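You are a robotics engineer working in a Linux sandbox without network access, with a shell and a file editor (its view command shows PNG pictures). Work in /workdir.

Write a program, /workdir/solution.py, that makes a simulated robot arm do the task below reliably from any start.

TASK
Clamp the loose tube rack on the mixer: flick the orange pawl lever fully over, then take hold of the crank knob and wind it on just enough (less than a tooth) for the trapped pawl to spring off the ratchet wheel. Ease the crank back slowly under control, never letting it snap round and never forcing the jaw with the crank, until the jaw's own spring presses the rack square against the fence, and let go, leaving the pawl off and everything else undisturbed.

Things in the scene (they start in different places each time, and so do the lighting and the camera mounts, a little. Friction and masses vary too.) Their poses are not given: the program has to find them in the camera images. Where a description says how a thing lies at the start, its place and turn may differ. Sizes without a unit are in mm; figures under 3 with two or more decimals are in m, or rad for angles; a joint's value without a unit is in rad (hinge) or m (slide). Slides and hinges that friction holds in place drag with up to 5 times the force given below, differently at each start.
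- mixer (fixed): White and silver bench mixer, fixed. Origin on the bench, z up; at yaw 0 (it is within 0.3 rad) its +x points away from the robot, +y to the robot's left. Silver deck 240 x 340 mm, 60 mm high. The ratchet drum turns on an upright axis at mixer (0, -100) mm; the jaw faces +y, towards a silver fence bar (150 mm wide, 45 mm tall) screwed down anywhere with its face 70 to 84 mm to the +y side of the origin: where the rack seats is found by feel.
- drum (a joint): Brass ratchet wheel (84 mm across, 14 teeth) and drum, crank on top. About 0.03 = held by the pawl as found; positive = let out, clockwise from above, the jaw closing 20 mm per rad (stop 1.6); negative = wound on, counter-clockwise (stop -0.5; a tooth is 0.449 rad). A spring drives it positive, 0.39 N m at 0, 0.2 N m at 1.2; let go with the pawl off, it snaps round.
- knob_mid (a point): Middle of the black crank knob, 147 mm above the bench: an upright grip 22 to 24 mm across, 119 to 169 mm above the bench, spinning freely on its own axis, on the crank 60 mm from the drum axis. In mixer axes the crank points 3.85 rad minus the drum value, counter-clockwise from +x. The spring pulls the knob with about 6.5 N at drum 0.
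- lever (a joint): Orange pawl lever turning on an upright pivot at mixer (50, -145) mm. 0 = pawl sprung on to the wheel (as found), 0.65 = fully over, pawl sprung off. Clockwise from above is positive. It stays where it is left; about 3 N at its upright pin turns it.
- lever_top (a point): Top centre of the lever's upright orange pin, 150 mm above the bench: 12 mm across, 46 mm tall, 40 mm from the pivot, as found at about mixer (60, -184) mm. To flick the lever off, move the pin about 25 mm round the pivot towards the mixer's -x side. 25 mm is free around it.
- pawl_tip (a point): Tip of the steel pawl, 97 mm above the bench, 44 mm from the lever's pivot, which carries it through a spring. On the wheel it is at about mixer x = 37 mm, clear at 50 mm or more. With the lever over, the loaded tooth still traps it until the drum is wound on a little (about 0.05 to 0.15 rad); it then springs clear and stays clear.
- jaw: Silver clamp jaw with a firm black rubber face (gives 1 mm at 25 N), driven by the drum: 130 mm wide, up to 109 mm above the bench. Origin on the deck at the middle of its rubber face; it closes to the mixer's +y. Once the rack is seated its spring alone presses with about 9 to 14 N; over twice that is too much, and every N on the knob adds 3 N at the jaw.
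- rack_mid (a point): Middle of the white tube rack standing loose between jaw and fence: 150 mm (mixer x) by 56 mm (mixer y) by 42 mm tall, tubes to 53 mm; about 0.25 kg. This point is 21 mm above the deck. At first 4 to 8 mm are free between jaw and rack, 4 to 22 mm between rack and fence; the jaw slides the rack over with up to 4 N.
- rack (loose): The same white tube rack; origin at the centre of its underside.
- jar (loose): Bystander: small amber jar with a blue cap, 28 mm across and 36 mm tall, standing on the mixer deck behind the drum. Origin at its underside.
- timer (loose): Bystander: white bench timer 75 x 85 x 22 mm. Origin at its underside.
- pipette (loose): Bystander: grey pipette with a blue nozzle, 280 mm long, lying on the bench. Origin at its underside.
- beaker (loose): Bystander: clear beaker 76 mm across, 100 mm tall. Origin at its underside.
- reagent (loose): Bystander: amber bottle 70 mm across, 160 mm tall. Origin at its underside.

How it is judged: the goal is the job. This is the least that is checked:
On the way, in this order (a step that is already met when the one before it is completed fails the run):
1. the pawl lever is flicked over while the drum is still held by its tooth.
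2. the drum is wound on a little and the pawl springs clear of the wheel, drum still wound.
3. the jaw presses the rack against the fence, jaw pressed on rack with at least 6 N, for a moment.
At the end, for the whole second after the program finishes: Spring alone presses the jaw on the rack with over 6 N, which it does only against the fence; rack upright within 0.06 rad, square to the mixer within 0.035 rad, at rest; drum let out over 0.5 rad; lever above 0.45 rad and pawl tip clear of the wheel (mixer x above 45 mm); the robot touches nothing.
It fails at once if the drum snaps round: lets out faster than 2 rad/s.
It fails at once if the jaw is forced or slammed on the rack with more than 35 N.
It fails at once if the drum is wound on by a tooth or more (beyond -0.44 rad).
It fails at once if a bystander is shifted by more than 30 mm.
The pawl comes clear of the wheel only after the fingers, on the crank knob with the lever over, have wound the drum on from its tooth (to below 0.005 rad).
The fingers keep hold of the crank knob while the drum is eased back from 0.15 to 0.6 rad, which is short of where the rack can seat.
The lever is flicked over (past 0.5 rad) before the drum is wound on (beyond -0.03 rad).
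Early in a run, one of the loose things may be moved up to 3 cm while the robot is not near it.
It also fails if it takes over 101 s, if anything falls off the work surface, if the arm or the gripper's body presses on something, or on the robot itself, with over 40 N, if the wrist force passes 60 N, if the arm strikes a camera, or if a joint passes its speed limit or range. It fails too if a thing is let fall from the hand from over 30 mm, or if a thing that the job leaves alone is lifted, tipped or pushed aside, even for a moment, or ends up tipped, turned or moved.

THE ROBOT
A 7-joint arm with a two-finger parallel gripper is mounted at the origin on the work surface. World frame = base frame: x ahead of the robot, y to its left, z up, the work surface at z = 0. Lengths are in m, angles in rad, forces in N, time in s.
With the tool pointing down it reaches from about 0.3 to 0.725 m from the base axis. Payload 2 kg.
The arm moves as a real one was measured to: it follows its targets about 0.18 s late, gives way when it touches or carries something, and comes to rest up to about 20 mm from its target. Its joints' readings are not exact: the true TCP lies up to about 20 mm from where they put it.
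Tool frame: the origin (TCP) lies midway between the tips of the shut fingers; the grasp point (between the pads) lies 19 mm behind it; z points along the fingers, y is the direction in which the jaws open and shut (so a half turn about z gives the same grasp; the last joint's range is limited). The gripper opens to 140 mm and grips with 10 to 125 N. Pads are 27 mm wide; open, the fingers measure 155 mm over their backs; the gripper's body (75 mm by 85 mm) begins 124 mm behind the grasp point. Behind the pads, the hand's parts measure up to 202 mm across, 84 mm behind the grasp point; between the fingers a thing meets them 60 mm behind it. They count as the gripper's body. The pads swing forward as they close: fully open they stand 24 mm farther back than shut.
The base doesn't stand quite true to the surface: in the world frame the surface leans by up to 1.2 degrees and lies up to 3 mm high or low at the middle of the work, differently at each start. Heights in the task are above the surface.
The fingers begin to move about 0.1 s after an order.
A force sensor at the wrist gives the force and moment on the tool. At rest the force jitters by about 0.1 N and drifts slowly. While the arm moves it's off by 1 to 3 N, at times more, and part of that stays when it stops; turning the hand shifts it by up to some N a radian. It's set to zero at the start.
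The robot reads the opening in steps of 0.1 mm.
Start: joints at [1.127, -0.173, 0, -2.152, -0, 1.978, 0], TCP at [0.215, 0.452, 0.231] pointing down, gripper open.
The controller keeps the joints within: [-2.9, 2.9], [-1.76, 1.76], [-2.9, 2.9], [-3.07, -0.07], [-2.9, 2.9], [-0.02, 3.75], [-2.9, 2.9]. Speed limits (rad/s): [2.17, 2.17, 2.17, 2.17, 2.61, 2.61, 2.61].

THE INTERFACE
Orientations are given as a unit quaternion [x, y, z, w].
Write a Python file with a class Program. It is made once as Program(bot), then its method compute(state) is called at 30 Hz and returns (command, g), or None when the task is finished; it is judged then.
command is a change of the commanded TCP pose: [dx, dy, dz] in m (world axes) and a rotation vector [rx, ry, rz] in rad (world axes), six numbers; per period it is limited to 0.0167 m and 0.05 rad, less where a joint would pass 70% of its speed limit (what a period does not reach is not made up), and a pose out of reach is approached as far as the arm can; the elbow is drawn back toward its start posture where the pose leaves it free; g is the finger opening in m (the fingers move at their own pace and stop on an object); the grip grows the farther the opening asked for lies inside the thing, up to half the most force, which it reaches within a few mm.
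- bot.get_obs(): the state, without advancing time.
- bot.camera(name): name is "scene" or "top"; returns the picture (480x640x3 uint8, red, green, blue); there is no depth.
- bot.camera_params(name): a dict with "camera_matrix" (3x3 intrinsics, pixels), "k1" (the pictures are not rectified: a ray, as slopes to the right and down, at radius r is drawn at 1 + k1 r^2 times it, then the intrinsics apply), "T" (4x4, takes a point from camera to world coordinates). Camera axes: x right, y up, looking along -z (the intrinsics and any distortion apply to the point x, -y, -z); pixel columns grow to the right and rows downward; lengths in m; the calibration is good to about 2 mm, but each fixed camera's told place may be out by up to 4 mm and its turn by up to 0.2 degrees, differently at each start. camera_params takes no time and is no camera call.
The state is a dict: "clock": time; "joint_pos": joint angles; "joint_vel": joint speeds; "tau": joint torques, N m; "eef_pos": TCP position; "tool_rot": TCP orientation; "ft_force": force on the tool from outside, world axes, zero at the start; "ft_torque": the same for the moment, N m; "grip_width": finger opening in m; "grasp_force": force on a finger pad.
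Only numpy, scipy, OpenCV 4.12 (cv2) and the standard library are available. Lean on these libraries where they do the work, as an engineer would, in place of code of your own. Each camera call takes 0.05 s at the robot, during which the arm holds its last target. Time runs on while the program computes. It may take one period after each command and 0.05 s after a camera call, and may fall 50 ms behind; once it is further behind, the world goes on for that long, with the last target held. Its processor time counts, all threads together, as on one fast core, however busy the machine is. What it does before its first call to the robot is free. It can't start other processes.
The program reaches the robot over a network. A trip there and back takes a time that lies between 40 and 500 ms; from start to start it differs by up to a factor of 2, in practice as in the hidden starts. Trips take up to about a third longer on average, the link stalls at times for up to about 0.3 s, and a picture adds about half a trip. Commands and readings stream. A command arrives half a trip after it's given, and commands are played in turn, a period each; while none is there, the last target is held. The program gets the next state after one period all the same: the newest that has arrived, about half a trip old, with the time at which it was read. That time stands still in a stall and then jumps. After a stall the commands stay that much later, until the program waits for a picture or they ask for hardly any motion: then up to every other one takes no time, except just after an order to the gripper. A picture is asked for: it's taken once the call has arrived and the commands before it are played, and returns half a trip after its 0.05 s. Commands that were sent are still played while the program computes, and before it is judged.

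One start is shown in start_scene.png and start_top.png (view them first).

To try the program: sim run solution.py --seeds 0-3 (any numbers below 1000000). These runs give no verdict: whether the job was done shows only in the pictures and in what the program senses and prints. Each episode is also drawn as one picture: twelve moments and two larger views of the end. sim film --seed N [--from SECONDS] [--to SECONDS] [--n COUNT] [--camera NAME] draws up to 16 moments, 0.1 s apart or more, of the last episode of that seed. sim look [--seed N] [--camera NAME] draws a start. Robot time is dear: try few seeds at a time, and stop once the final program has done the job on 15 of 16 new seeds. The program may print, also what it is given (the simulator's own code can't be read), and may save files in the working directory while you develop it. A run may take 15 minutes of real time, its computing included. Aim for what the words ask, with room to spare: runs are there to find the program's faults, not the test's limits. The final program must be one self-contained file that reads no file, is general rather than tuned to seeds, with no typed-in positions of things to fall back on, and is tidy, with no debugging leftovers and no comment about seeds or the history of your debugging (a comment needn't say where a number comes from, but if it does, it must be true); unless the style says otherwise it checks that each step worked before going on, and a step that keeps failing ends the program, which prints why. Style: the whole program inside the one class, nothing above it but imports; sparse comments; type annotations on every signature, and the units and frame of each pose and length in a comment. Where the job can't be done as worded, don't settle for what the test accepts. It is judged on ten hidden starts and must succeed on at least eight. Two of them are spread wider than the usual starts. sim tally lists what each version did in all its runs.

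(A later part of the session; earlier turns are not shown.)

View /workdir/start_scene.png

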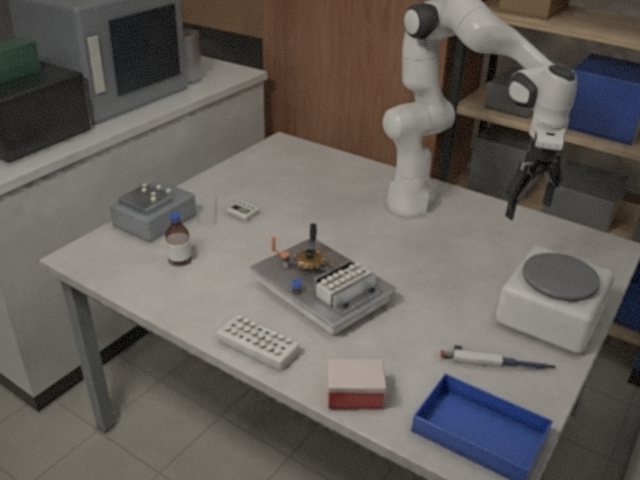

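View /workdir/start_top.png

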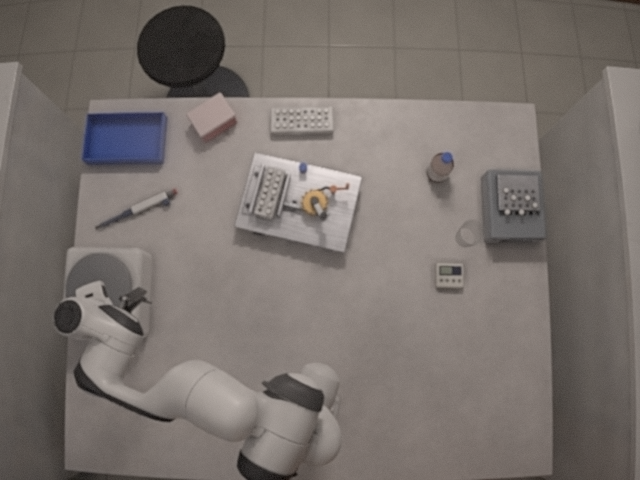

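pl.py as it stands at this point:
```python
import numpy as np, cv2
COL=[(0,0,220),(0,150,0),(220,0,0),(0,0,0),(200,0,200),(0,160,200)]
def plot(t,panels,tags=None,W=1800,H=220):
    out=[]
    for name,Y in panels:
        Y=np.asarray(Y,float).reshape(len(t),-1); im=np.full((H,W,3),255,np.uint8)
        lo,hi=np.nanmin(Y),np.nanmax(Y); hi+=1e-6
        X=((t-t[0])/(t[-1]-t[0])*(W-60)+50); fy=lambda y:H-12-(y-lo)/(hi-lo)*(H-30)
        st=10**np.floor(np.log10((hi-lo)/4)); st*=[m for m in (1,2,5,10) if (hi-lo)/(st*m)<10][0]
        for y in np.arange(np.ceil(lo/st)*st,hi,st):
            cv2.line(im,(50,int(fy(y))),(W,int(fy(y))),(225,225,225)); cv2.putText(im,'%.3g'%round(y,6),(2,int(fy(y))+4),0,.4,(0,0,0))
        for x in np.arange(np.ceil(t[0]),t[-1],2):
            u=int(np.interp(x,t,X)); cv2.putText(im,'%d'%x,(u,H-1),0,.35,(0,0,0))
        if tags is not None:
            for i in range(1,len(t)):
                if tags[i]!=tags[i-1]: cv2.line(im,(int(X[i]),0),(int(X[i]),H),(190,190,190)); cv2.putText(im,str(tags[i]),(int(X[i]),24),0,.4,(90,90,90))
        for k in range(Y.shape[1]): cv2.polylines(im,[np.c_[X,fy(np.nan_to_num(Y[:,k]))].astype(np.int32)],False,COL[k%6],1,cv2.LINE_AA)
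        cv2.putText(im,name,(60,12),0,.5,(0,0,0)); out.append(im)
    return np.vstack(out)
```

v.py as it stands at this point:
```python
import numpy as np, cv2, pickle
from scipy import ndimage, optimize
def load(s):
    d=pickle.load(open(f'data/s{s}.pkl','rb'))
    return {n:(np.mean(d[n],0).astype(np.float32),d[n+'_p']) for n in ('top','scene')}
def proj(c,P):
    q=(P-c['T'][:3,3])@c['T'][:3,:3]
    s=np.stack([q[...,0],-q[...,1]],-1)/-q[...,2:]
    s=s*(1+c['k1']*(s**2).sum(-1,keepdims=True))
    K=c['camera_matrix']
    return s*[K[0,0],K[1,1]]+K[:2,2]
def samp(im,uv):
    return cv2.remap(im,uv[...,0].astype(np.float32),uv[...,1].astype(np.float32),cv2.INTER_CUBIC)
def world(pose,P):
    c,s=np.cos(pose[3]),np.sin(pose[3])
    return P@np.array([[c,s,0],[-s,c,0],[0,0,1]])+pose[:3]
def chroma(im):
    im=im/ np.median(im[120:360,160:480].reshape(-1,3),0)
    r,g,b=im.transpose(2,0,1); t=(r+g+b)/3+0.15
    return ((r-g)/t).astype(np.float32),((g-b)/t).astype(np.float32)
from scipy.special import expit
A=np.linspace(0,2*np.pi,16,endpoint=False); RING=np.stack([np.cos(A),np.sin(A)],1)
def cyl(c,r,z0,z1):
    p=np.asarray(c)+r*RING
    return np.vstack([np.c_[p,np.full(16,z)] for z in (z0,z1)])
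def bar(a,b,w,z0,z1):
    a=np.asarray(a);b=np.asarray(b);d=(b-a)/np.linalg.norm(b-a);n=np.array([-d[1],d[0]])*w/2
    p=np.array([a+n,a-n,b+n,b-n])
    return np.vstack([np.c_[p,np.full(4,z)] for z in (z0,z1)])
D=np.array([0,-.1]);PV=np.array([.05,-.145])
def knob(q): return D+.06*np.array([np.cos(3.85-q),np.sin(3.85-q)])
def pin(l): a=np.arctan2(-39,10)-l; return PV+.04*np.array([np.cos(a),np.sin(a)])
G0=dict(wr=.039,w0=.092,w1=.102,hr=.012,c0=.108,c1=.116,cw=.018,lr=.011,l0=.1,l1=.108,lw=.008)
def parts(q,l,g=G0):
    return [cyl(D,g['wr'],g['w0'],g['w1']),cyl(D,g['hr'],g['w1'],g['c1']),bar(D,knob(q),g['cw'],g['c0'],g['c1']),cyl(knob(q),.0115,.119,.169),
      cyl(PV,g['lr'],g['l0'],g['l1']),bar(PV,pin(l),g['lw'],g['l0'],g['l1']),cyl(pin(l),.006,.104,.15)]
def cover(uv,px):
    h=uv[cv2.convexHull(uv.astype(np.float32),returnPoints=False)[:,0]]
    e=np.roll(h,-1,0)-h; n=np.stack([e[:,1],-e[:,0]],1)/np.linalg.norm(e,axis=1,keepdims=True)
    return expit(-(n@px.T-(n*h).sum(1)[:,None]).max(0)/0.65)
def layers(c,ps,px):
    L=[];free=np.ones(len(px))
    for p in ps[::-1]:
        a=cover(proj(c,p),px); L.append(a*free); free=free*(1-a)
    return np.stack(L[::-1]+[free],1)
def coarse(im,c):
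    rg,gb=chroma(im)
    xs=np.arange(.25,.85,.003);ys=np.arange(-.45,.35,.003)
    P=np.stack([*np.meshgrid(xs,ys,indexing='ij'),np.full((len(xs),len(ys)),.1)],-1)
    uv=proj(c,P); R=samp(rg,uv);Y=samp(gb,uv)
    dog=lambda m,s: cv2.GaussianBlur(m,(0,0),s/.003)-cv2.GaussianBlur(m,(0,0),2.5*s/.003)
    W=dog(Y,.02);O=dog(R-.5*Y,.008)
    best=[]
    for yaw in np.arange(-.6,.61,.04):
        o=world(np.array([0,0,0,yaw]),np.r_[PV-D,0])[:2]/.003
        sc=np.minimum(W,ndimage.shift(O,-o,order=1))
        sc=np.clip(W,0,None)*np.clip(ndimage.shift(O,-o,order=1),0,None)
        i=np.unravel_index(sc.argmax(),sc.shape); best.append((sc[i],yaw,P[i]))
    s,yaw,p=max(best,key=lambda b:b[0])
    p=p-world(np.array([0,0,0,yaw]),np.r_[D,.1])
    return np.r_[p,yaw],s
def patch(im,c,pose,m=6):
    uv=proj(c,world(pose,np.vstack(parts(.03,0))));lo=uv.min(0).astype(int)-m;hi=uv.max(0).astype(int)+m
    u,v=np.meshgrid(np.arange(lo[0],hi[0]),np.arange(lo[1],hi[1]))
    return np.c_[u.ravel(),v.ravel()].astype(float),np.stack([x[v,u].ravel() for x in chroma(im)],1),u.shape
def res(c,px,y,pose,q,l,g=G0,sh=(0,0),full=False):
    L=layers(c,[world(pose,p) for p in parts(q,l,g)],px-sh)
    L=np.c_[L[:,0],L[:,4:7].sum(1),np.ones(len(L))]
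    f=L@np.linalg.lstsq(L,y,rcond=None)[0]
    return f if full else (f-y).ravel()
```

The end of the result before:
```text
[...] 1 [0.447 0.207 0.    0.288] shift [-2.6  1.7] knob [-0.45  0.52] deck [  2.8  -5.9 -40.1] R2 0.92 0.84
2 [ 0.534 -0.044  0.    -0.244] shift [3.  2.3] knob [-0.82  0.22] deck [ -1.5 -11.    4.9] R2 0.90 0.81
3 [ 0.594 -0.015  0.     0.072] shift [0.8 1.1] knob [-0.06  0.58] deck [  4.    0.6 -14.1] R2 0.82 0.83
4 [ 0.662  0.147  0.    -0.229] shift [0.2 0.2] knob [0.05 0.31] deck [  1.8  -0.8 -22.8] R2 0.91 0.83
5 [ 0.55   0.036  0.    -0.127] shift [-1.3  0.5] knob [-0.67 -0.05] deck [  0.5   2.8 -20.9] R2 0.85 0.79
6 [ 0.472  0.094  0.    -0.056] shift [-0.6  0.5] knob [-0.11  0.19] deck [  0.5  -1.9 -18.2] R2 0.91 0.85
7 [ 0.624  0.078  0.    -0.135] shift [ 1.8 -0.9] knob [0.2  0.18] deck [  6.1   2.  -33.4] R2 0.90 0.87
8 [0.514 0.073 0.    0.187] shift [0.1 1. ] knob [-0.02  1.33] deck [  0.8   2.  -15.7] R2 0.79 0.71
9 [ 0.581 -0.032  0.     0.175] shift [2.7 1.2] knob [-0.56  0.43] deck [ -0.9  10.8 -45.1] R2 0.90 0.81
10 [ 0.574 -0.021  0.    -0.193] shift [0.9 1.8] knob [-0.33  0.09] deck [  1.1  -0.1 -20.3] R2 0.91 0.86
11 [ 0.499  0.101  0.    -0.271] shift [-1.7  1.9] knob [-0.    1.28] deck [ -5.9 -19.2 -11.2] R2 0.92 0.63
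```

```bash
cd /workdir; cat > solution.py <<'E'
import itertools
from collections import deque
from typing import Any, Generator, Optional

import cv2
import numpy as np
from scipy import ndimage, optimize
from scipy.spatial.transform import Rotation
from scipy.special import expit


class Program:
    """Flicks the pawl lever, frees the pawl with the crank and eases the jaw on to the rack.

    Units: m, rad, N, s. Frames: mixer (origin on the bench), world (as the top camera
    sees it) and arm (the world as the joint readings give it; world = arm + self.offset).
    """

    Steps = Generator[None, None, Any]  # yields once per control period
    DT = 1 / 30
    UP = np.array([0.0, 0.0, 1.0])

    # Mixer frame, m.
    DRUM = np.array([0.0, -0.100])
    PIVOT = np.array([0.050, -0.145])
    DECK_SPOT = np.array([-0.085, -0.068])  # bare deck beside the wheel
    CRANK_RADIUS = 0.060
    PIN_RADIUS = 0.006
    DECK_Z = 0.060
    PUSH_Z = 0.128  # fingertip heights
    GRIP_Z = 0.133
    SIGHT_Z = 0.140
    CLEAR_Z = 0.205
    TRAVEL_Z = 0.235

    # Joint values and hand headings in the mixer frame, rad.
    DRUM_HELD = 0.03
    LEVER_OVER = 0.65
    LEVER_HEADING = -np.pi / 2
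    CRANK_HEADING = -0.34  # the jaws open along the knob's path where the rack seats

    # Shut fingertips: half width and half thickness, m, tool frame.
    TIP_X = 0.0135
    TIP_Y = 0.0075

    def __init__(self, bot: Any) -> None:
        self.bot = bot
        self.cameras = {name: bot.camera_params(name) for name in ("top", "scene")}
        self.state = bot.get_obs()
        self.fresh = True
        self.forces = deque([self.state["ft_force"]], maxlen=15)  # N, world axes
        self.bias = np.zeros(3)  # N, world axes
        self.home = self.state["eef_pos"].copy()  # m, arm frame
        self.target = self.home.copy()  # commanded TCP, m, arm frame
        self.target_rot = Rotation.from_quat(self.state["tool_rot"])
        self.sent, self.sent_rot = self.target.copy(), self.target_rot
        self.opening = 0.0  # m
        self.offset = np.zeros(3)  # m, world axes
        self.mixer = np.zeros(4)  # x, y, z in m and yaw in rad, world frame
        self.scene_shift = np.zeros(2)  # pixels; makes the scene camera agree with the top one
        self.steps = self.job()

    def compute(self, state: dict) -> Optional[tuple[np.ndarray, float]]:
        self.fresh = state["clock"] > self.state["clock"]
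        self.state = state
        if self.fresh:
            self.forces.append(state["ft_force"])
        try:
            next(self.steps)
        except StopIteration:
            return None
        except RuntimeError as error:
            print(f"Stopped: {error}.")
            return None
        shift = self.capped(self.target - self.sent, 0.012)
        turn = self.capped((self.target_rot * self.sent_rot.inv()).as_rotvec(), 0.04)
        self.sent = self.sent + shift
        self.sent_rot = Rotation.from_rotvec(turn) * self.sent_rot
        return np.r_[shift, turn], float(self.opening)

    # ------------------------------------------------------------------ the job

    def job(self) -> Steps:
        yield from self.attempt(self.find_mixer, "the mixer was not found")
        yield from self.attempt(self.find_fingertips, "the fingertips could not be located")
        yield from self.attempt(self.flick_lever, "the lever would not go over")
        yield from self.attempt(self.grip_knob, "the knob could not be gripped")
        for wind in (0.20, 0.27, 0.33):  # rad from the tooth
            yield from self.wind_on(wind)
            if (yield from self.ease_back()):
                break
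        else:
            raise RuntimeError("the pawl would not spring off the wheel")
        yield from self.let_go()
        self.check_result()

    def attempt(self, step: Any, failure: str) -> Steps:
        for _ in range(3):
            if (yield from step()):
                return
        raise RuntimeError(failure)

    def find_mixer(self) -> Steps:
        yield
        top, scene = self.colours("top"), self.colours("scene")
        rough = self.search_mixer(top)
        solids = self.solids(self.DRUM_HELD, 0.0)
        window = self.window("top", top, rough)
        fit = self.fit(lambda p: self.misfit("top", window, solids, rough + np.insert(p, 2, 0.0)),
                       np.zeros(3), [0.001, 0.001, 0.01], 0.05)
        if self.explained(fit.fun, window[1]) < 0.5:
            return False
        self.mixer = rough + np.insert(fit.x, 2, 0.0)
        self.scene_shift = np.zeros(2)
        pixels, seen = self.window("scene", scene, self.mixer)
        fit = self.fit(lambda p: self.misfit("scene", (pixels - p, seen), solids, self.mixer),
                       np.zeros(2), 1.0, 0.05)
        self.scene_shift = fit.x
        return self.explained(fit.fun, seen) > 0.3

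    def find_fingertips(self) -> Steps:
        """Sets self.offset: across the scene camera's ray by sight, along it by touching the deck."""
        yield from self.move(self.place(self.DECK_SPOT, self.TRAVEL_Z), 0.22, self.CRANK_HEADING, 0.004)
        backdrop = self.bot.camera("scene").mean(axis=2)
        if not (yield from self.lower(self.place(self.DECK_SPOT, self.SIGHT_Z), 0.08)):
            return False
        yield from self.wait(0.4)
        picture = self.bot.camera("scene").mean(axis=2)
        yield
        sighted = self.sight_fingertips(picture, backdrop)
        if sighted is None:
            return False
        self.offset = self.offset + sighted
        ray = self.tcp() - self.cameras["scene"]["T"][:3, 3]

        yield from self.lower(self.place(self.DECK_SPOT, self.DECK_Z + 0.03), 0.06, 0.004)
        touched = yield from self.probe(-self.UP, self.place(self.DECK_SPOT, self.DECK_Z), 0.016, 0.03)
        error = self.mixer[2] + self.DECK_Z - self.tcp()[2]
        yield from self.move(self.place(self.DECK_SPOT, self.CLEAR_Z), 0.12)
        if not touched or abs(error) > 0.025:
            return False
        self.offset = self.offset + ray * error / ray[2]
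        return True

    def flick_lever(self) -> Steps:
        """Pushes the pin with the back of the shut fingers until the lever meets its stop."""
        push = -self.heading(0.0)
        standoff = np.array([self.PIN_RADIUS + self.TIP_Y, 0.0])  # m, mixer frame
        start = self.pin(0.0) + standoff + [0.014, 0.0]
        end = self.place(self.pin(self.LEVER_OVER) + standoff, self.PUSH_Z)
        yield from self.move(self.place(start, self.CLEAR_Z), 0.15, self.LEVER_HEADING, 0.003)
        over = False
        if (yield from self.lower(self.place(start, self.PUSH_Z), 0.06, 0.003)):
            yield from self.tare()
            drag, touch = 0.0, None
            while (left := (end - self.tcp()) @ push) > -0.015:
                force = -self.force(3) @ push
                if touch is None and force > 1.5:
                    touch = left
                    self.note("touch", left)
                if left > 0.010:
                    drag = max(drag, force)
                if force > min(drag + 7.0, 30.0) and left <= 0.010 or force > 30.0:
                    over = left <= 0.010
                    break
                self.creep(push, end, 0.016)
                yield
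            self.note("lever", left, drag)
            self.target = self.state["eef_pos"] - 0.006 * push
            yield from self.wait(0.6)
        yield from self.rise()
        return over

    def grip_knob(self) -> Steps:
        knob = self.knob(self.DRUM_HELD)
        self.opening = 0.075
        yield from self.move(self.place(knob, self.CLEAR_Z), 0.15, self.CRANK_HEADING, 0.003)
        if (yield from self.lower(self.place(knob, self.GRIP_Z), 0.06, 0.002)):
            self.opening = 0.045
            yield from self.tare()
            self.note("pre", self.tcp())
            while self.opening > 0.012:
                self.opening -= 0.02 * self.DT
                self.comply(self.force(3))
                yield
            for _ in range(20):
                self.comply(self.force(3))
                yield
            self.width = self.state["grip_width"]
            self.note("post", self.tcp(), self.width)
            if 0.018 < self.width < 0.027 and self.state["grasp_force"] > 10.0:
                self.axis = self.tcp() - self.place(knob, 0.0) + self.place(self.DRUM, 0.0)
                return True
        self.opening = 0.075
        yield from self.wait(0.5)
        yield from self.rise()
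        return False

    def wind_on(self, angle: float) -> Steps:
        goal = self.DRUM_HELD - angle
        deadline = self.state["clock"] + 10.0
        while (left := self.drum() - goal) > 0.0:
            if self.load() > 20.0 or self.state["clock"] > deadline:
                raise RuntimeError("the crank would not wind on")
            self.turn_crank(-min(0.012, 0.004 + 0.06 * left))
            yield
        for _ in range(15):
            self.turn_crank(0.0)
            yield

    def ease_back(self) -> Steps:
        """Follows the spring at a speed that falls with its pull. False if a tooth caught the drum."""
        calm = 0
        while calm < 8:
            load = self.load()
            self.turn_crank(float(np.clip(0.002 * load + 0.001, -0.005, 0.010)))
            calm = calm + self.fresh if load < 0.5 else 0
            if self.drum() > 1.65:
                raise RuntimeError("the jaw met no rack")
            yield
        self.note("seat", self.drum(), self.load())
        return self.drum() > 0.5

    def let_go(self) -> Steps:
        """Opens slowly, so a knob that still pulls rides on a pad until the rack holds it."""
        self.opening = self.width - 0.003
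        free = 0
        while free < 20 or self.state["grip_width"] < self.width + 0.006:
            self.opening = min(self.opening + 0.008 * self.DT, 0.12)
            free = free + self.fresh if self.state["grasp_force"] < 0.1 else 0
            yield
        self.opening = max(self.opening, 0.06)
        yield from self.wait(0.5)
        yield from self.rise()
        yield from self.move(self.home + self.offset, 0.3)
        yield from self.wait(0.3)

    def check_result(self) -> None:
        window = self.window("top", self.colours("top"), self.mixer)
        fit = self.fit(lambda p: self.misfit("top", window, self.solids(*p), self.mixer),
                       np.array([1.0, 0.5]), 0.1, 0.05)
        drum, lever = fit.x
        if drum < 0.5 or lever < 0.45:
            raise RuntimeError(f"the clamp is not as it should be: drum {drum:.2f}, lever {lever:.2f} rad")
        print(f"Rack clamped: drum at {drum:.2f} rad, lever at {lever:.2f} rad.")

    def note(self, *a) -> None:
        pass

    # ------------------------------------------------------------------ crank

    def spoke(self) -> np.ndarray:
        """Unit vector from the drum axis to the hand, world axes."""
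        arm = (self.tcp() - self.axis) * [1.0, 1.0, 0.0]
        return arm / np.linalg.norm(arm)

    def drum(self) -> float:
        x, y, _ = self.spoke()
        return float(3.85 - (np.arctan2(y, x) - self.mixer[3]) % (2 * np.pi))

    def load(self) -> float:
        """Pull of the knob on the hand in the letting-out direction, N."""
        return float(self.force(5) @ np.cross(self.spoke(), self.UP))

    def turn_crank(self, speed: float) -> None:
        """Moves along the knob's path at speed (m/s, positive lets out), yielding across it."""
        along = np.cross(self.spoke(), self.UP)
        force = self.force(5)
        self.comply(force - (force @ along) * along)
        if self.fresh:
            self.target = self.target + speed * self.DT * along

    # ------------------------------------------------------------------ motion

    def tcp(self) -> np.ndarray:
        """Fingertips, m, world frame."""
        return self.state["eef_pos"] + self.offset

    def force(self, samples: int) -> np.ndarray:
        return np.mean(list(self.forces)[-samples:], axis=0) - self.bias

    def tare(self) -> Steps:
        yield from self.wait(0.6)
        self.bias = np.mean(self.forces, axis=0)

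    def wait(self, seconds: float) -> Steps:
        for _ in range(round(seconds / self.DT)):
            yield

    def comply(self, force: np.ndarray) -> None:
        if self.fresh:
            self.target = self.target + self.capped(0.0015 * force, 0.01) * self.DT

    def correct(self, error: np.ndarray) -> None:
        """Integrates a position error (m, world axes), as friction leaves the arm short of its target."""
        if self.fresh:
            self.target = self.target + self.capped(1.5 * error, 0.02) * self.DT

    def creep(self, direction: np.ndarray, through: np.ndarray, speed: float) -> None:
        """One period along the line through a point (m, world frame) at speed (m/s)."""
        error = through - self.tcp()
        self.correct(error - (error @ direction) * direction)
        if self.fresh:
            self.target = self.target + speed * self.DT * direction

    def settle(self, goal: np.ndarray, tolerance: float) -> Steps:
        yield from self.wait(0.3)
        for _ in range(75):
            if np.linalg.norm(goal - self.tcp()) < tolerance or self.force(3)[2] > 6.0:
                return
            self.correct(goal - self.tcp())
            yield

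    def move(self, goal: np.ndarray, speed: float, heading: Optional[float] = None,
             tolerance: Optional[float] = None) -> Steps:
        """Free move to goal (m, world frame) at a mean speed (m/s); heading is in the mixer frame."""
        start, start_rot = self.target, self.target_rot
        shift = goal - self.offset - start
        turn = np.zeros(3) if heading is None else (self.hand(heading, goal) * start_rot.inv()).as_rotvec()
        count = int(max(np.linalg.norm(shift) / speed, np.linalg.norm(turn) / 0.75, 0.3) / self.DT)
        for u in np.linspace(0.0, 1.0, count + 1)[1:]:
            blend = u * u * (3 - 2 * u)
            self.target = start + blend * shift
            self.target_rot = Rotation.from_rotvec(blend * turn) * start_rot
            yield
        if tolerance is not None:
            self.bias = np.mean(self.forces, axis=0)
            yield from self.settle(goal, tolerance)

    def rise(self) -> Steps:
        yield from self.move(np.r_[self.tcp()[:2], self.mixer[2] + self.CLEAR_Z], 0.1)
        yield from self.wait(0.2)

    def lower(self, goal: np.ndarray, speed: float, tolerance: Optional[float] = None) -> Steps:
        """Straight down to goal (m, world frame). False if something is in the way."""
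        self.bias = np.mean(self.forces, axis=0)
        floor = goal[2] - self.offset[2] - 0.004
        while self.target[2] > floor:
            if self.force(2)[2] > 6.0:
                self.target = self.state["eef_pos"] + 0.005 * self.UP
                return False
            self.creep(-self.UP, goal, speed)
            yield
        if tolerance is not None:
            yield from self.settle(goal, tolerance)
        return self.force(3)[2] < 6.0

    def probe(self, direction: np.ndarray, expected: np.ndarray, speed: float, overrun: float) -> Steps:
        """Feels for a surface near expected (m, world frame), at most overrun (m) past it."""
        self.bias = np.mean(self.forces, axis=0)
        while (self.tcp() - expected) @ direction < overrun:
            if -self.force(2) @ direction > 3.0:
                return True
            self.creep(direction, expected, speed)
            yield
        return False

    def hand(self, heading: float, at: np.ndarray) -> Rotation:
        """Tool pointing down, leaning outward where at (m, world frame) is near the end of the reach."""
        reach = np.linalg.norm(at[:2])
        lean = np.clip((reach - 0.70) / 0.37, 0.0, 0.25) * np.cross(at, self.UP) / reach
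        return Rotation.from_rotvec(lean) * Rotation.from_euler("xz", [np.pi, self.mixer[3] + heading])

    @staticmethod
    def capped(vector: np.ndarray, limit: float) -> np.ndarray:
        return vector * (limit / max(np.linalg.norm(vector), limit))

    # ------------------------------------------------------------------ mixer geometry

    @staticmethod
    def to_world(pose: np.ndarray, points: np.ndarray) -> np.ndarray:
        """Points (m) from the frame of a mixer at pose (x, y, z, yaw) to the world frame."""
        return Rotation.from_euler("z", pose[3]).apply(points) + pose[:3]

    def place(self, xy: np.ndarray, z: float) -> np.ndarray:
        return self.to_world(self.mixer, np.r_[xy, z])

    def heading(self, angle: float) -> np.ndarray:
        """Level unit vector, world axes, at angle from the mixer's +x."""
        return Rotation.from_euler("z", self.mixer[3] + angle).apply([1.0, 0.0, 0.0])

    def knob(self, drum: float) -> np.ndarray:
        """Knob axis, m, mixer frame."""
        return self.DRUM + self.CRANK_RADIUS * np.array([np.cos(3.85 - drum), np.sin(3.85 - drum)])

    def pin(self, lever: float) -> np.ndarray:
        """Lever pin axis, m, mixer frame."""
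        angle = np.arctan2(-39.0, 10.0) - lever
        return self.PIVOT + 0.040 * np.array([np.cos(angle), np.sin(angle)])

    def solids(self, drum: float, lever: float) -> list[np.ndarray]:
        """Corners (m, mixer frame) of the wheel, three crank parts and three lever parts."""
        angles = np.linspace(0.0, 2 * np.pi, 16, endpoint=False)
        ring = np.c_[np.cos(angles), np.sin(angles)]

        def prism(outline: np.ndarray, low: float, high: float) -> np.ndarray:
            return np.array([(x, y, z) for x, y in outline for z in (low, high)])

        def bar(a: np.ndarray, b: np.ndarray, width: float) -> np.ndarray:
            side = np.array([a[1] - b[1], b[0] - a[0]]) * width / (2 * np.linalg.norm(b - a))
            return np.array([a + side, a - side, b + side, b - side])

        knob, pin = self.knob(drum), self.pin(lever)
        return [prism(self.DRUM + 0.0395 * ring, 0.089, 0.101),
                prism(self.DRUM + 0.012 * ring, 0.101, 0.119),
                prism(bar(self.DRUM, knob, 0.017), 0.111, 0.119),
                prism(knob + 0.0115 * ring, 0.119, 0.169),
                prism(self.PIVOT + 0.014 * ring, 0.102, 0.113),
                prism(bar(self.PIVOT, pin, 0.009), 0.102, 0.112),
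                prism(pin + self.PIN_RADIUS * ring, 0.104, 0.150)]

    # ------------------------------------------------------------------ vision

    def project(self, name: str, points: np.ndarray) -> np.ndarray:
        """Points (m, world frame) to pixels."""
        camera = self.cameras[name]
        local = (points - camera["T"][:3, 3]) @ camera["T"][:3, :3]
        slopes = local[..., :2] * [1.0, -1.0] / -local[..., 2:]
        slopes = slopes * (1 + camera["k1"] * np.sum(slopes**2, axis=-1, keepdims=True))
        pixels = slopes @ camera["camera_matrix"][:2, :2].T + camera["camera_matrix"][:2, 2]
        return pixels + self.scene_shift if name == "scene" else pixels

    def colours(self, name: str) -> np.ndarray:
        """Redness and yellowness of a new picture, white-balanced on the bench."""
        picture = self.bot.camera(name).astype(np.float32)
        picture /= np.median(picture[120:360:4, 160:480:4], axis=(0, 1))
        return -np.diff(picture, axis=2) / (picture.mean(axis=2, keepdims=True) + 0.15)

    def search_mixer(self, colours: np.ndarray) -> np.ndarray:
        """Rough mixer pose (world frame): where a brass disc has the orange lever beside it."""
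        cell, height = 0.003, 0.105  # m
        grid = np.stack(np.meshgrid(np.arange(0.2, 0.9, cell), np.arange(-0.55, 0.45, cell), [height],
                                    indexing="ij"), axis=-1)[:, :, 0]
        plan = cv2.remap(colours, self.project("top", grid).astype(np.float32), None, cv2.INTER_LINEAR)

        def blobs(image: np.ndarray, size: float) -> np.ndarray:
            narrow, wide = (cv2.GaussianBlur(image, (0, 0), k * size / cell) for k in (1.0, 2.5))
            return np.maximum(narrow - wide, 0.0)

        brass = blobs(plan[..., 1], 0.020)
        orange = blobs(plan[..., 0] - 0.5 * plan[..., 1], 0.006)
        best, pose = -1.0, np.zeros(4)
        for yaw in np.arange(-0.6, 0.61, 0.05):
            turned = np.array([0.0, 0.0, 0.0, yaw])
            score = brass.copy()
            for part in (self.PIVOT, self.pin(0.0)):
                cells = self.to_world(turned, np.r_[part - self.DRUM, 0.0])[:2] / cell
                score *= ndimage.shift(orange, -cells, order=0)
            peak = np.unravel_index(score.argmax(), score.shape)
            if score[peak] > best:
                best, pose = score[peak], np.r_[grid[peak] - self.to_world(turned, np.r_[self.DRUM, height]), yaw]
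        return pose

    def window(self, name: str, colours: np.ndarray, pose: np.ndarray) -> tuple[np.ndarray, np.ndarray]:
        """Pixels round the ratchet of a mixer at pose, and their colours."""
        corners = self.project(name, self.to_world(pose, np.vstack(self.solids(self.DRUM_HELD, 0.0))))
        pixels = self.pixel_box(corners.min(axis=0) - 8, corners.max(axis=0) + 8)
        return pixels, colours[pixels[:, 1], pixels[:, 0]]

    @staticmethod
    def pixel_box(low: np.ndarray, high: np.ndarray) -> np.ndarray:
        (u0, v0), (u1, v1) = np.clip([low, high], 0, [639, 479]).astype(int)
        return np.mgrid[u0:u1 + 1, v0:v1 + 1].reshape(2, -1).T

    @staticmethod
    def coverage(corners: np.ndarray, pixels: np.ndarray) -> np.ndarray:
        """How far each pixel is covered by the blurred convex outline of corners (pixels)."""
        hull = corners[cv2.convexHull(corners.astype(np.float32), returnPoints=False)[:, 0]]
        edges = np.roll(hull, -1, axis=0) - hull
        normals = edges[:, ::-1] * [1.0, -1.0] / np.linalg.norm(edges, axis=1, keepdims=True)
        outside = normals @ pixels.T - np.sum(normals * hull, axis=1, keepdims=True)
        return expit(-outside.max(axis=0) / 0.65)

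    def misfit(self, name: str, window: tuple[np.ndarray, np.ndarray], solids: list[np.ndarray],
               pose: np.ndarray) -> np.ndarray:
        """Colour residuals of the drawn ratchet, with the best-fitting brass, orange and grey."""
        pixels, seen = window
        wheel, *parts = (self.coverage(self.project(name, self.to_world(pose, s)), pixels) for s in solids)
        bare = 1 - np.array(parts)
        layers = np.c_[wheel * bare.prod(axis=0), 1 - bare[3:].prod(axis=0), np.ones(len(pixels))]
        return self.unexplained(layers, seen)

    def sight_fingertips(self, picture: np.ndarray, backdrop: np.ndarray) -> Optional[np.ndarray]:
        """Shift (m, world axes, square to the view) from the expected to the seen fingertips."""
        tool = Rotation.from_quat(self.state["tool_rot"])
        box = list(itertools.product((-self.TIP_X, self.TIP_X), (-self.TIP_Y, self.TIP_Y), (-0.1, 0.0)))
        corners = tool.apply(box) + self.tcp()
        across = self.cameras["scene"]["T"][:3, :2]

        def residuals(shift: np.ndarray, pixels: np.ndarray) -> np.ndarray:
            cover = self.coverage(self.project("scene", corners + across @ shift), pixels)
            behind = (1 - cover) * backdrop[pixels[:, 1], pixels[:, 0]]
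            layers = np.c_[cover, behind, behind[:, None] * (pixels - pixels.mean(axis=0))]
            return self.unexplained(layers, picture[pixels[:, 1], pixels[:, 0]])

        tip = self.project("scene", self.tcp())
        pixels = self.pixel_box(tip - [20, 15], tip + [20, 17])
        steps = np.arange(-0.032, 0.033, 0.004)
        shift = np.array(min(itertools.product(steps, steps), key=lambda s: np.sum(residuals(s, pixels) ** 2)))
        tip = self.project("scene", self.tcp() + across @ shift)
        pixels = self.pixel_box(tip - [11, 12], tip + [11, 8])
        fit = self.fit(lambda s: residuals(s, pixels), shift, 0.001, 8.0)
        quality = self.explained(fit.fun, picture[pixels[:, 1], pixels[:, 0]])
        self.note("sight", fit.x, quality, shift)
        return across @ fit.x if quality > 0.6 and np.linalg.norm(fit.x) < 0.04 else None

    @staticmethod
    def unexplained(layers: np.ndarray, seen: np.ndarray) -> np.ndarray:
        return (layers @ np.linalg.lstsq(layers, seen, rcond=None)[0] - seen).ravel()

    @staticmethod
    def explained(residuals: np.ndarray, seen: np.ndarray) -> float:
        return float(1 - np.mean(residuals**2) / np.mean(seen.var(axis=0)))

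    @staticmethod
    def fit(residuals: Any, start: np.ndarray, scale: Any, noise: float) -> optimize.OptimizeResult:
        return optimize.least_squares(residuals, start, x_scale=scale, loss="soft_l1", f_scale=noise,
                                      xtol=1e-3, ftol=1e-4, max_nfev=30)
E
cat > devtail.py <<'E'


import pickle as _pk
_Base = Program
class _Bot:
    def __init__(s, bot): s.b=bot; s.pics=[]; s.p=None
    def __getattr__(s,k): return getattr(s.b,k)
    def camera(s,n):
        im=s.b.camera(n); s.pics.append((n,im,s.p.state,s.p.offset.copy())); return im
class Program(_Base):
    def __init__(s, bot):
        b=_Bot(bot); b.p=s; s.log=[]; s.notes=[]; super().__init__(b)
    def note(s,*a):
        s.notes.append(a); print('%.1f'%s.state['clock'],*[x if isinstance(x,str) else np.round(x,4) for x in a])
    def compute(s,st):
        r=super().compute(st)
        g=s.steps; names=[]
        while g is not None and hasattr(g,'gi_code'):
            names.append(g.gi_code.co_name); g=g.gi_yieldfrom
        names=[n for n in names if n not in('job','attempt')] or ['end']
        has=getattr(s,'axis',None) is not None and s.axis.any()
        s.log.append(dict(st,p=s.target.copy(),g=s.opening,tag=names[0],sub=names[-1],F=s.force(1),off=s.offset.copy(),q=s.drum() if has else 0,load=s.load() if has else 0))
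        if r is None or len(s.log)==2850:
            for n in ('top','top','scene','scene'): s.bot.camera(n)
            tag='%06d'%(abs(s.cameras['top']['T'][0,3])*1e7%1e6); print('TAG',tag,'mixer',s.mixer.round(3),'off',s.offset.round(4))
            _pk.dump(dict(log=s.log,pics=s.bot.pics,cam=s.cameras,pose=s.mixer,shift=s.scene_shift,notes=s.notes),open('/workdir/data/r%s.pkl'%tag,'wb'))
        return r
E
cat > go.sh <<'E'
cat solution.py devtail.py > dev.py; sim run dev.py --seeds $1 | tee o.txt
python3 - <<'P'
import re,os
for b in re.split(r'(?m)^(?=seed \d+:)',open('o.txt').read()):
    m=re.search(r'seed (\d+):.*?TAG (\d+)',b,re.S)
    if m: os.rename(f'data/r{m[2]}.pkl',f'data/run{m[1]}.pkl')
P
E
cat > show.py <<'E'
from pl import *; import pickle,sys
o=[]
for s in sys.argv[1:]:
    d=pickle.load(open(f'data/run{s}.pkl','rb'));L=d['log']; g=lambda k:np.array([l[k] for l in L])
    c,sn=np.cos(d['pose'][3]),np.sin(d['pose'][3]); R=np.array([[c,-sn,0],[sn,c,0],[0,0,1]])
    o.append(plot(g('clock'),[('s'+s+' pos mixer',((g('eef_pos')+g('off')-d['pose'][:3])@R*1e3*[1,-1,1]).clip(-100,240)),('cmd-pos',((g('p')-g('eef_pos'))@R).clip(-.03,.03)*1e3),('F mixer, load',np.c_[g('F')@R,g('load')].clip(-15,25)),('w,g,grasp,q*50',np.c_[g('grip_width')*1e3,g('g')*1e3,g('grasp_force'),g('q')*50].clip(-20,80))],g('tag'),H=int(1400/4/max(1.5,len(sys.argv)-1))))
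cv2.imwrite('a.png',np.vstack(o))
E
cat > t5.py <<'E'
import pickle,numpy as np,time
from solution import Program
for s in range(12):
    d=pickle.load(open(f'data/s{s}.pkl','rb'))
    class B:
        get_obs=lambda s:d['obs']; camera=lambda s,n:d[n][0]; camera_params=lambda s,n:d[n+'_p']
    p=Program(B()); t=time.time(); g=p.find_mixer(); next(g)
    try: next(g)
    except StopIteration as e: print(s,e.value,p.mixer.round(3),p.scene_shift.round(1),p.search_mixer(p.colours('top')).round(3),round(time.time()-t,2))
E
OMP_NUM_THREADS=1 python3 t5.py
```

```text
0 True [ 0.504 -0.063  0.    -0.276] [ 2.5 -2.1] [ 0.512 -0.061  0.    -0.3  ] 0.22
1 True [0.447 0.207 0.    0.283] [-2.6  2.1] [0.446 0.209 0.    0.3  ] 0.21
2 True [ 0.534 -0.044  0.    -0.248] [2.9 2.5] [ 0.54  -0.042  0.    -0.25 ] 0.23
3 True [ 0.594 -0.015 -0.     0.069] [0.8 1.5] [ 0.592 -0.015 -0.     0.1  ] 0.26
4 True [ 0.663  0.147  0.    -0.234] [0.2 0.4] [ 0.661  0.148  0.    -0.2  ] 0.19
5 True [ 0.55   0.036  0.    -0.132] [-1.3  0.8] [ 0.565  0.04   0.    -0.2  ] 0.23
6 True [ 0.473  0.094 -0.    -0.06 ] [-0.7  0.8] [ 0.472  0.096 -0.    -0.05 ] 0.21
7 True [ 0.625  0.078 -0.    -0.14 ] [ 1.8 -0.5] [ 0.613  0.075 -0.    -0.05 ] 0.26
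8 True [0.514 0.073 0.    0.184] [0.1 0.9] [0.513 0.07  0.    0.2  ] 0.19
9 True [ 0.581 -0.032  0.     0.172] [2.6 1.5] [ 0.579 -0.035  0.     0.2  ] 0.21
10 True [ 0.574 -0.021  0.    -0.197] [0.8 2.1] [ 0.577 -0.02   0.    -0.2  ] 0.19
11 True [ 0.499  0.101  0.    -0.275] [-1.7  2. ] [ 0.498  0.102  0.    -0.25 ] 0.21
```

```bash
cd /workdir; bash go.sh 0-1; python3 show.py 0 1
```

View /workdir/a.png

```text
seed 0: ran (58.12 s, 0.12 s of it while the program computed)
  peaks (forces smoothed over 0.04 s; joint_speed as a share of its limit): {'wrist_N': 19.54, 'joint_speed': 0.41}
  printed:
    6.4 sight [ 0.0088 -0.0026] 0.9486 [ 0.008 -0.004]
    18.1 touch 0.0151
    23.0 lever -0.0107 10.5864
    29.8 pre [ 0.4201 -0.1825  0.13  ]
    32.1 post [ 0.4159 -0.1938  0.1317] 0.0195
    49.2 seat 1.4103 -0.307
    Rack clamped: drum at 1.37 rad, lever at 0.65 rad.
    TAG 818556 mixer [ 0.504 -0.063  0.    -0.277] off [-0.011   0.0034 -0.0072]
seed 1: ran (54.08 s, 0.15 s of it while the program computed)
  peaks (forces smoothed over 0.04 s; joint_speed as a share of its limit): {'wrist_N': 13.83, 'joint_speed': 0.41}
  printed:
    5.9 sight [0.0147 0.0024] 0.9276 [0.016 0.004]
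    19.2 touch 0.0114
    22.8 lever -0.0144 5.166
    29.5 pre [0.4395 0.0615 0.1274]
    31.8 post [0.4413 0.0515 0.1289] 0.0196
    46.9 seat 1.0506 -0.0865
    Rack clamped: drum at 1.05 rad, lever at 0.62 rad.
    TAG 947029 mixer [0.447 0.207 0.    0.283] off [-0.0232  0.0048 -0.0069]
seed 0 drawn, picture: /workdir/pics/film_18_0.png
seed 1 drawn, picture: /workdir/pics/film_18_1.png
2 run
```

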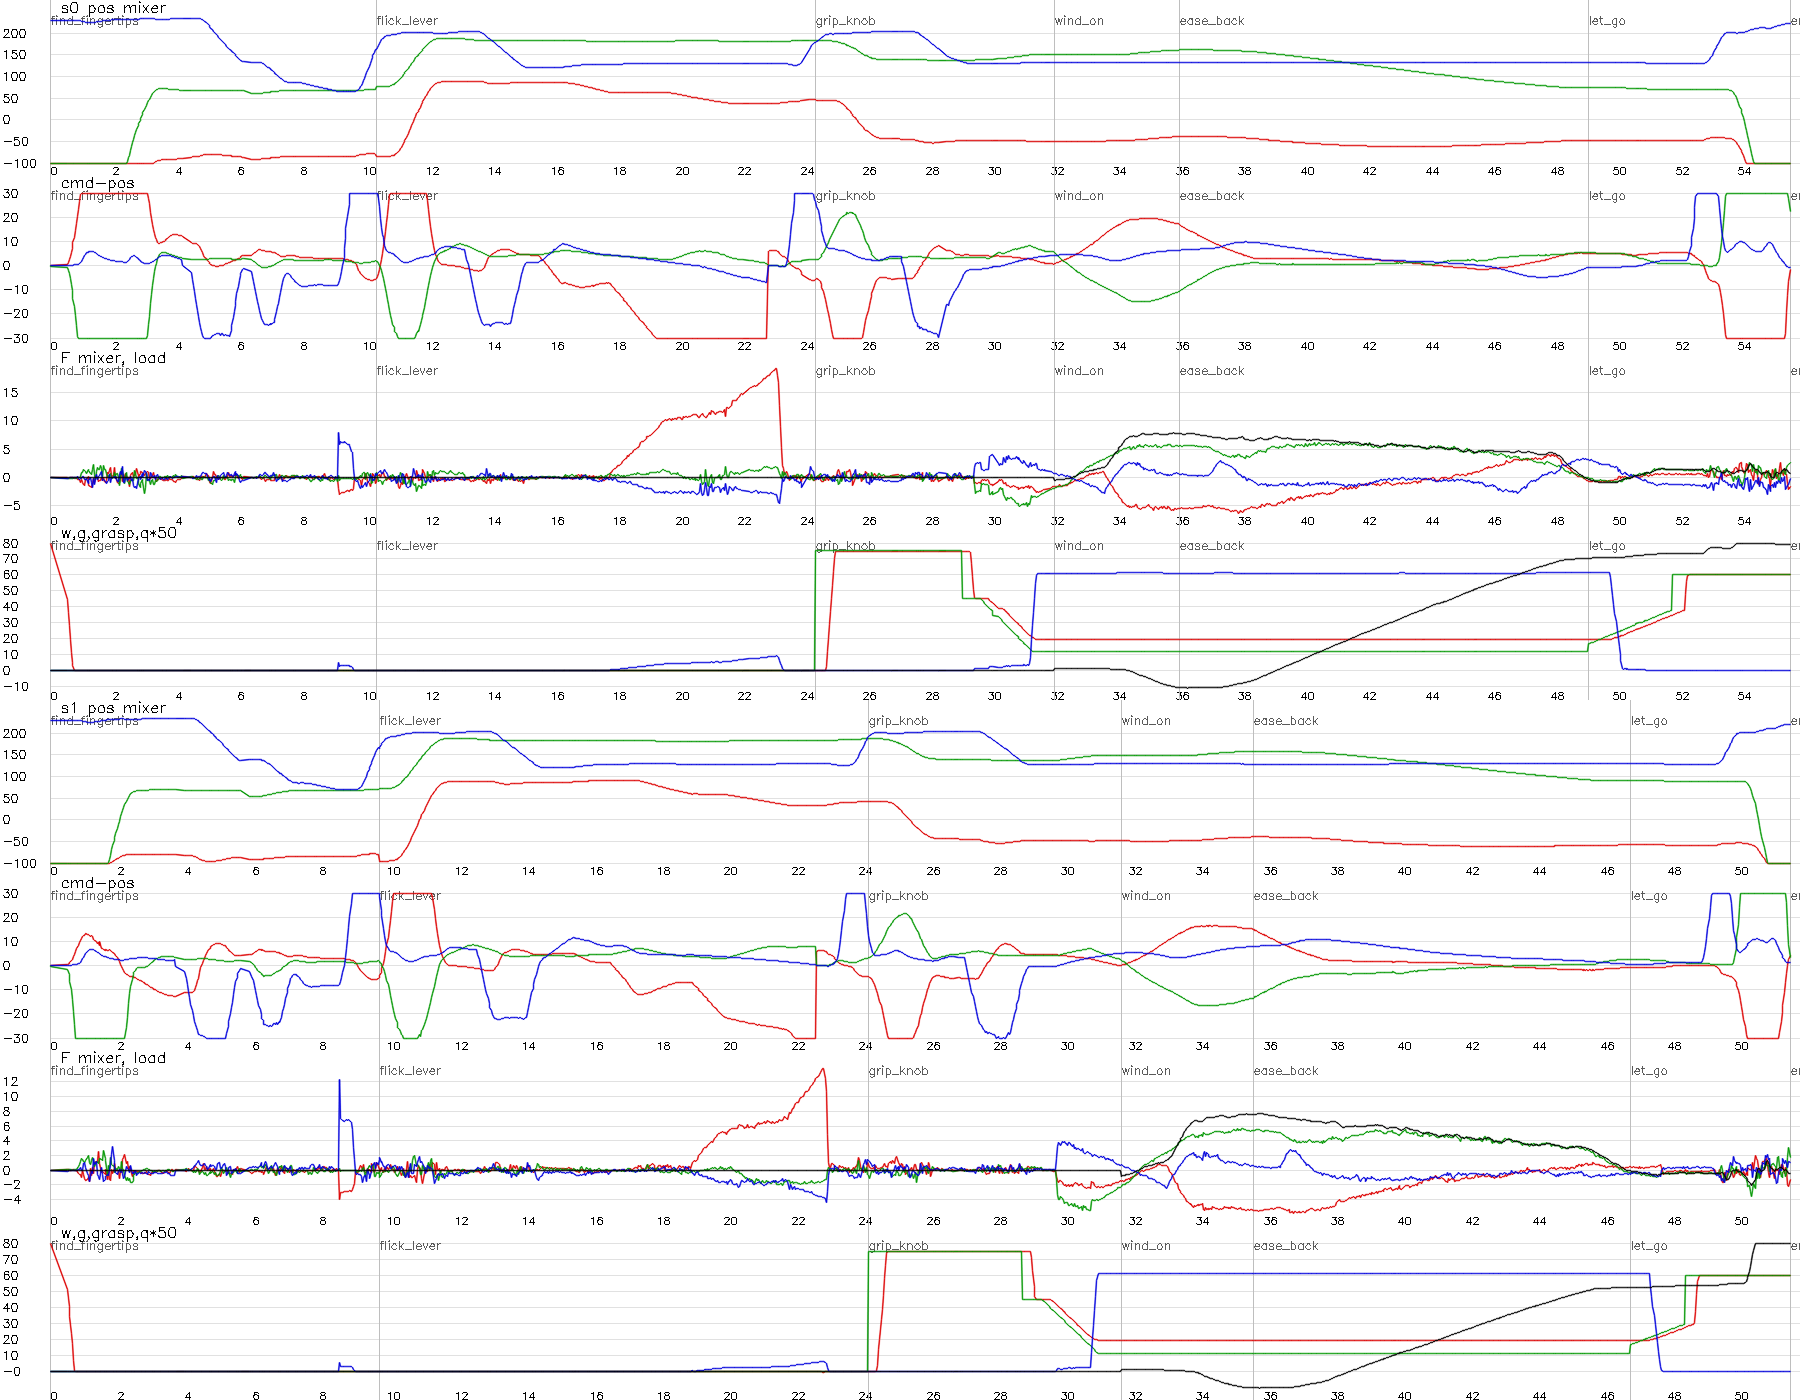

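```bash
cd /workdir; cat > t6.py <<'E'
import pickle,numpy as np,cv2,sys,itertools
from solution import Program
from scipy.spatial.transform import Rotation as R
T=[];U=[]
for s in sys.argv[1:]:
    d=pickle.load(open(f'data/run{s}.pkl','rb'))
    class B:
        get_obs=lambda s:d['log'][0]; camera_params=lambda s,n:d['cam'][n]
    p=Program(B()); p.mixer=d['pose']; p.scene_shift=d['shift']
    _,bg,_,_=d['pics'][2]; _,im,st,off=d['pics'][3]; p.state=st; p.offset=off
    sh=p.sight_fingertips(im.mean(2),bg.mean(2))
    tip=p.project('scene',p.tcp()+sh); u0,v0=tip.astype(int)
    K=9
    t=cv2.resize(im[v0-30:v0+50,u0-70:u0+25,::-1],None,fx=K,fy=K,interpolation=cv2.INTER_CUBIC)
    box=np.array(list(itertools.product((-.0135,.0135),(-.0075,.0075),(-.06,0))))
    for P in [R.from_quat(st['tool_rot']).apply(box)+p.tcp()+sh]+[p.to_world(p.mixer,x) for x in p.solids(.03,0)]:
        uv=(p.project('scene',P)-[u0-70,v0-30])*K+(K-1)/2
        cv2.polylines(t,[cv2.convexHull(uv.round().astype(np.int32))],True,(0,255,0),1)
    T.append(t)
    print(st['eef_pos'],[l['eef_pos'] for l in d['log'] if l['clock']>st['clock']][:8:2])
cv2.imwrite('a.png',np.hstack(T))
E
python3 t6.py 0 1
```

View /workdir/a.png

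View /workdir/pics/film_18_0.png

```text
[ 0.40267079 -0.10471974  0.13438924] [array([ 0.40285358, -0.10473478,  0.13402316]), array([ 0.4028664 , -0.10479769,  0.1340666 ]), array([ 0.40285975, -0.1048507 ,  0.1340824 ]), array([ 0.40286859, -0.10487398,  0.13409299])]
[0.38264597 0.11729836 0.13691298] [array([0.382765  , 0.11736502, 0.13612793]), array([0.38278632, 0.11732459, 0.13614624]), array([0.38279271, 0.11731487, 0.1361497 ]), array([0.3827945 , 0.11731587, 0.1361531 ])]
```

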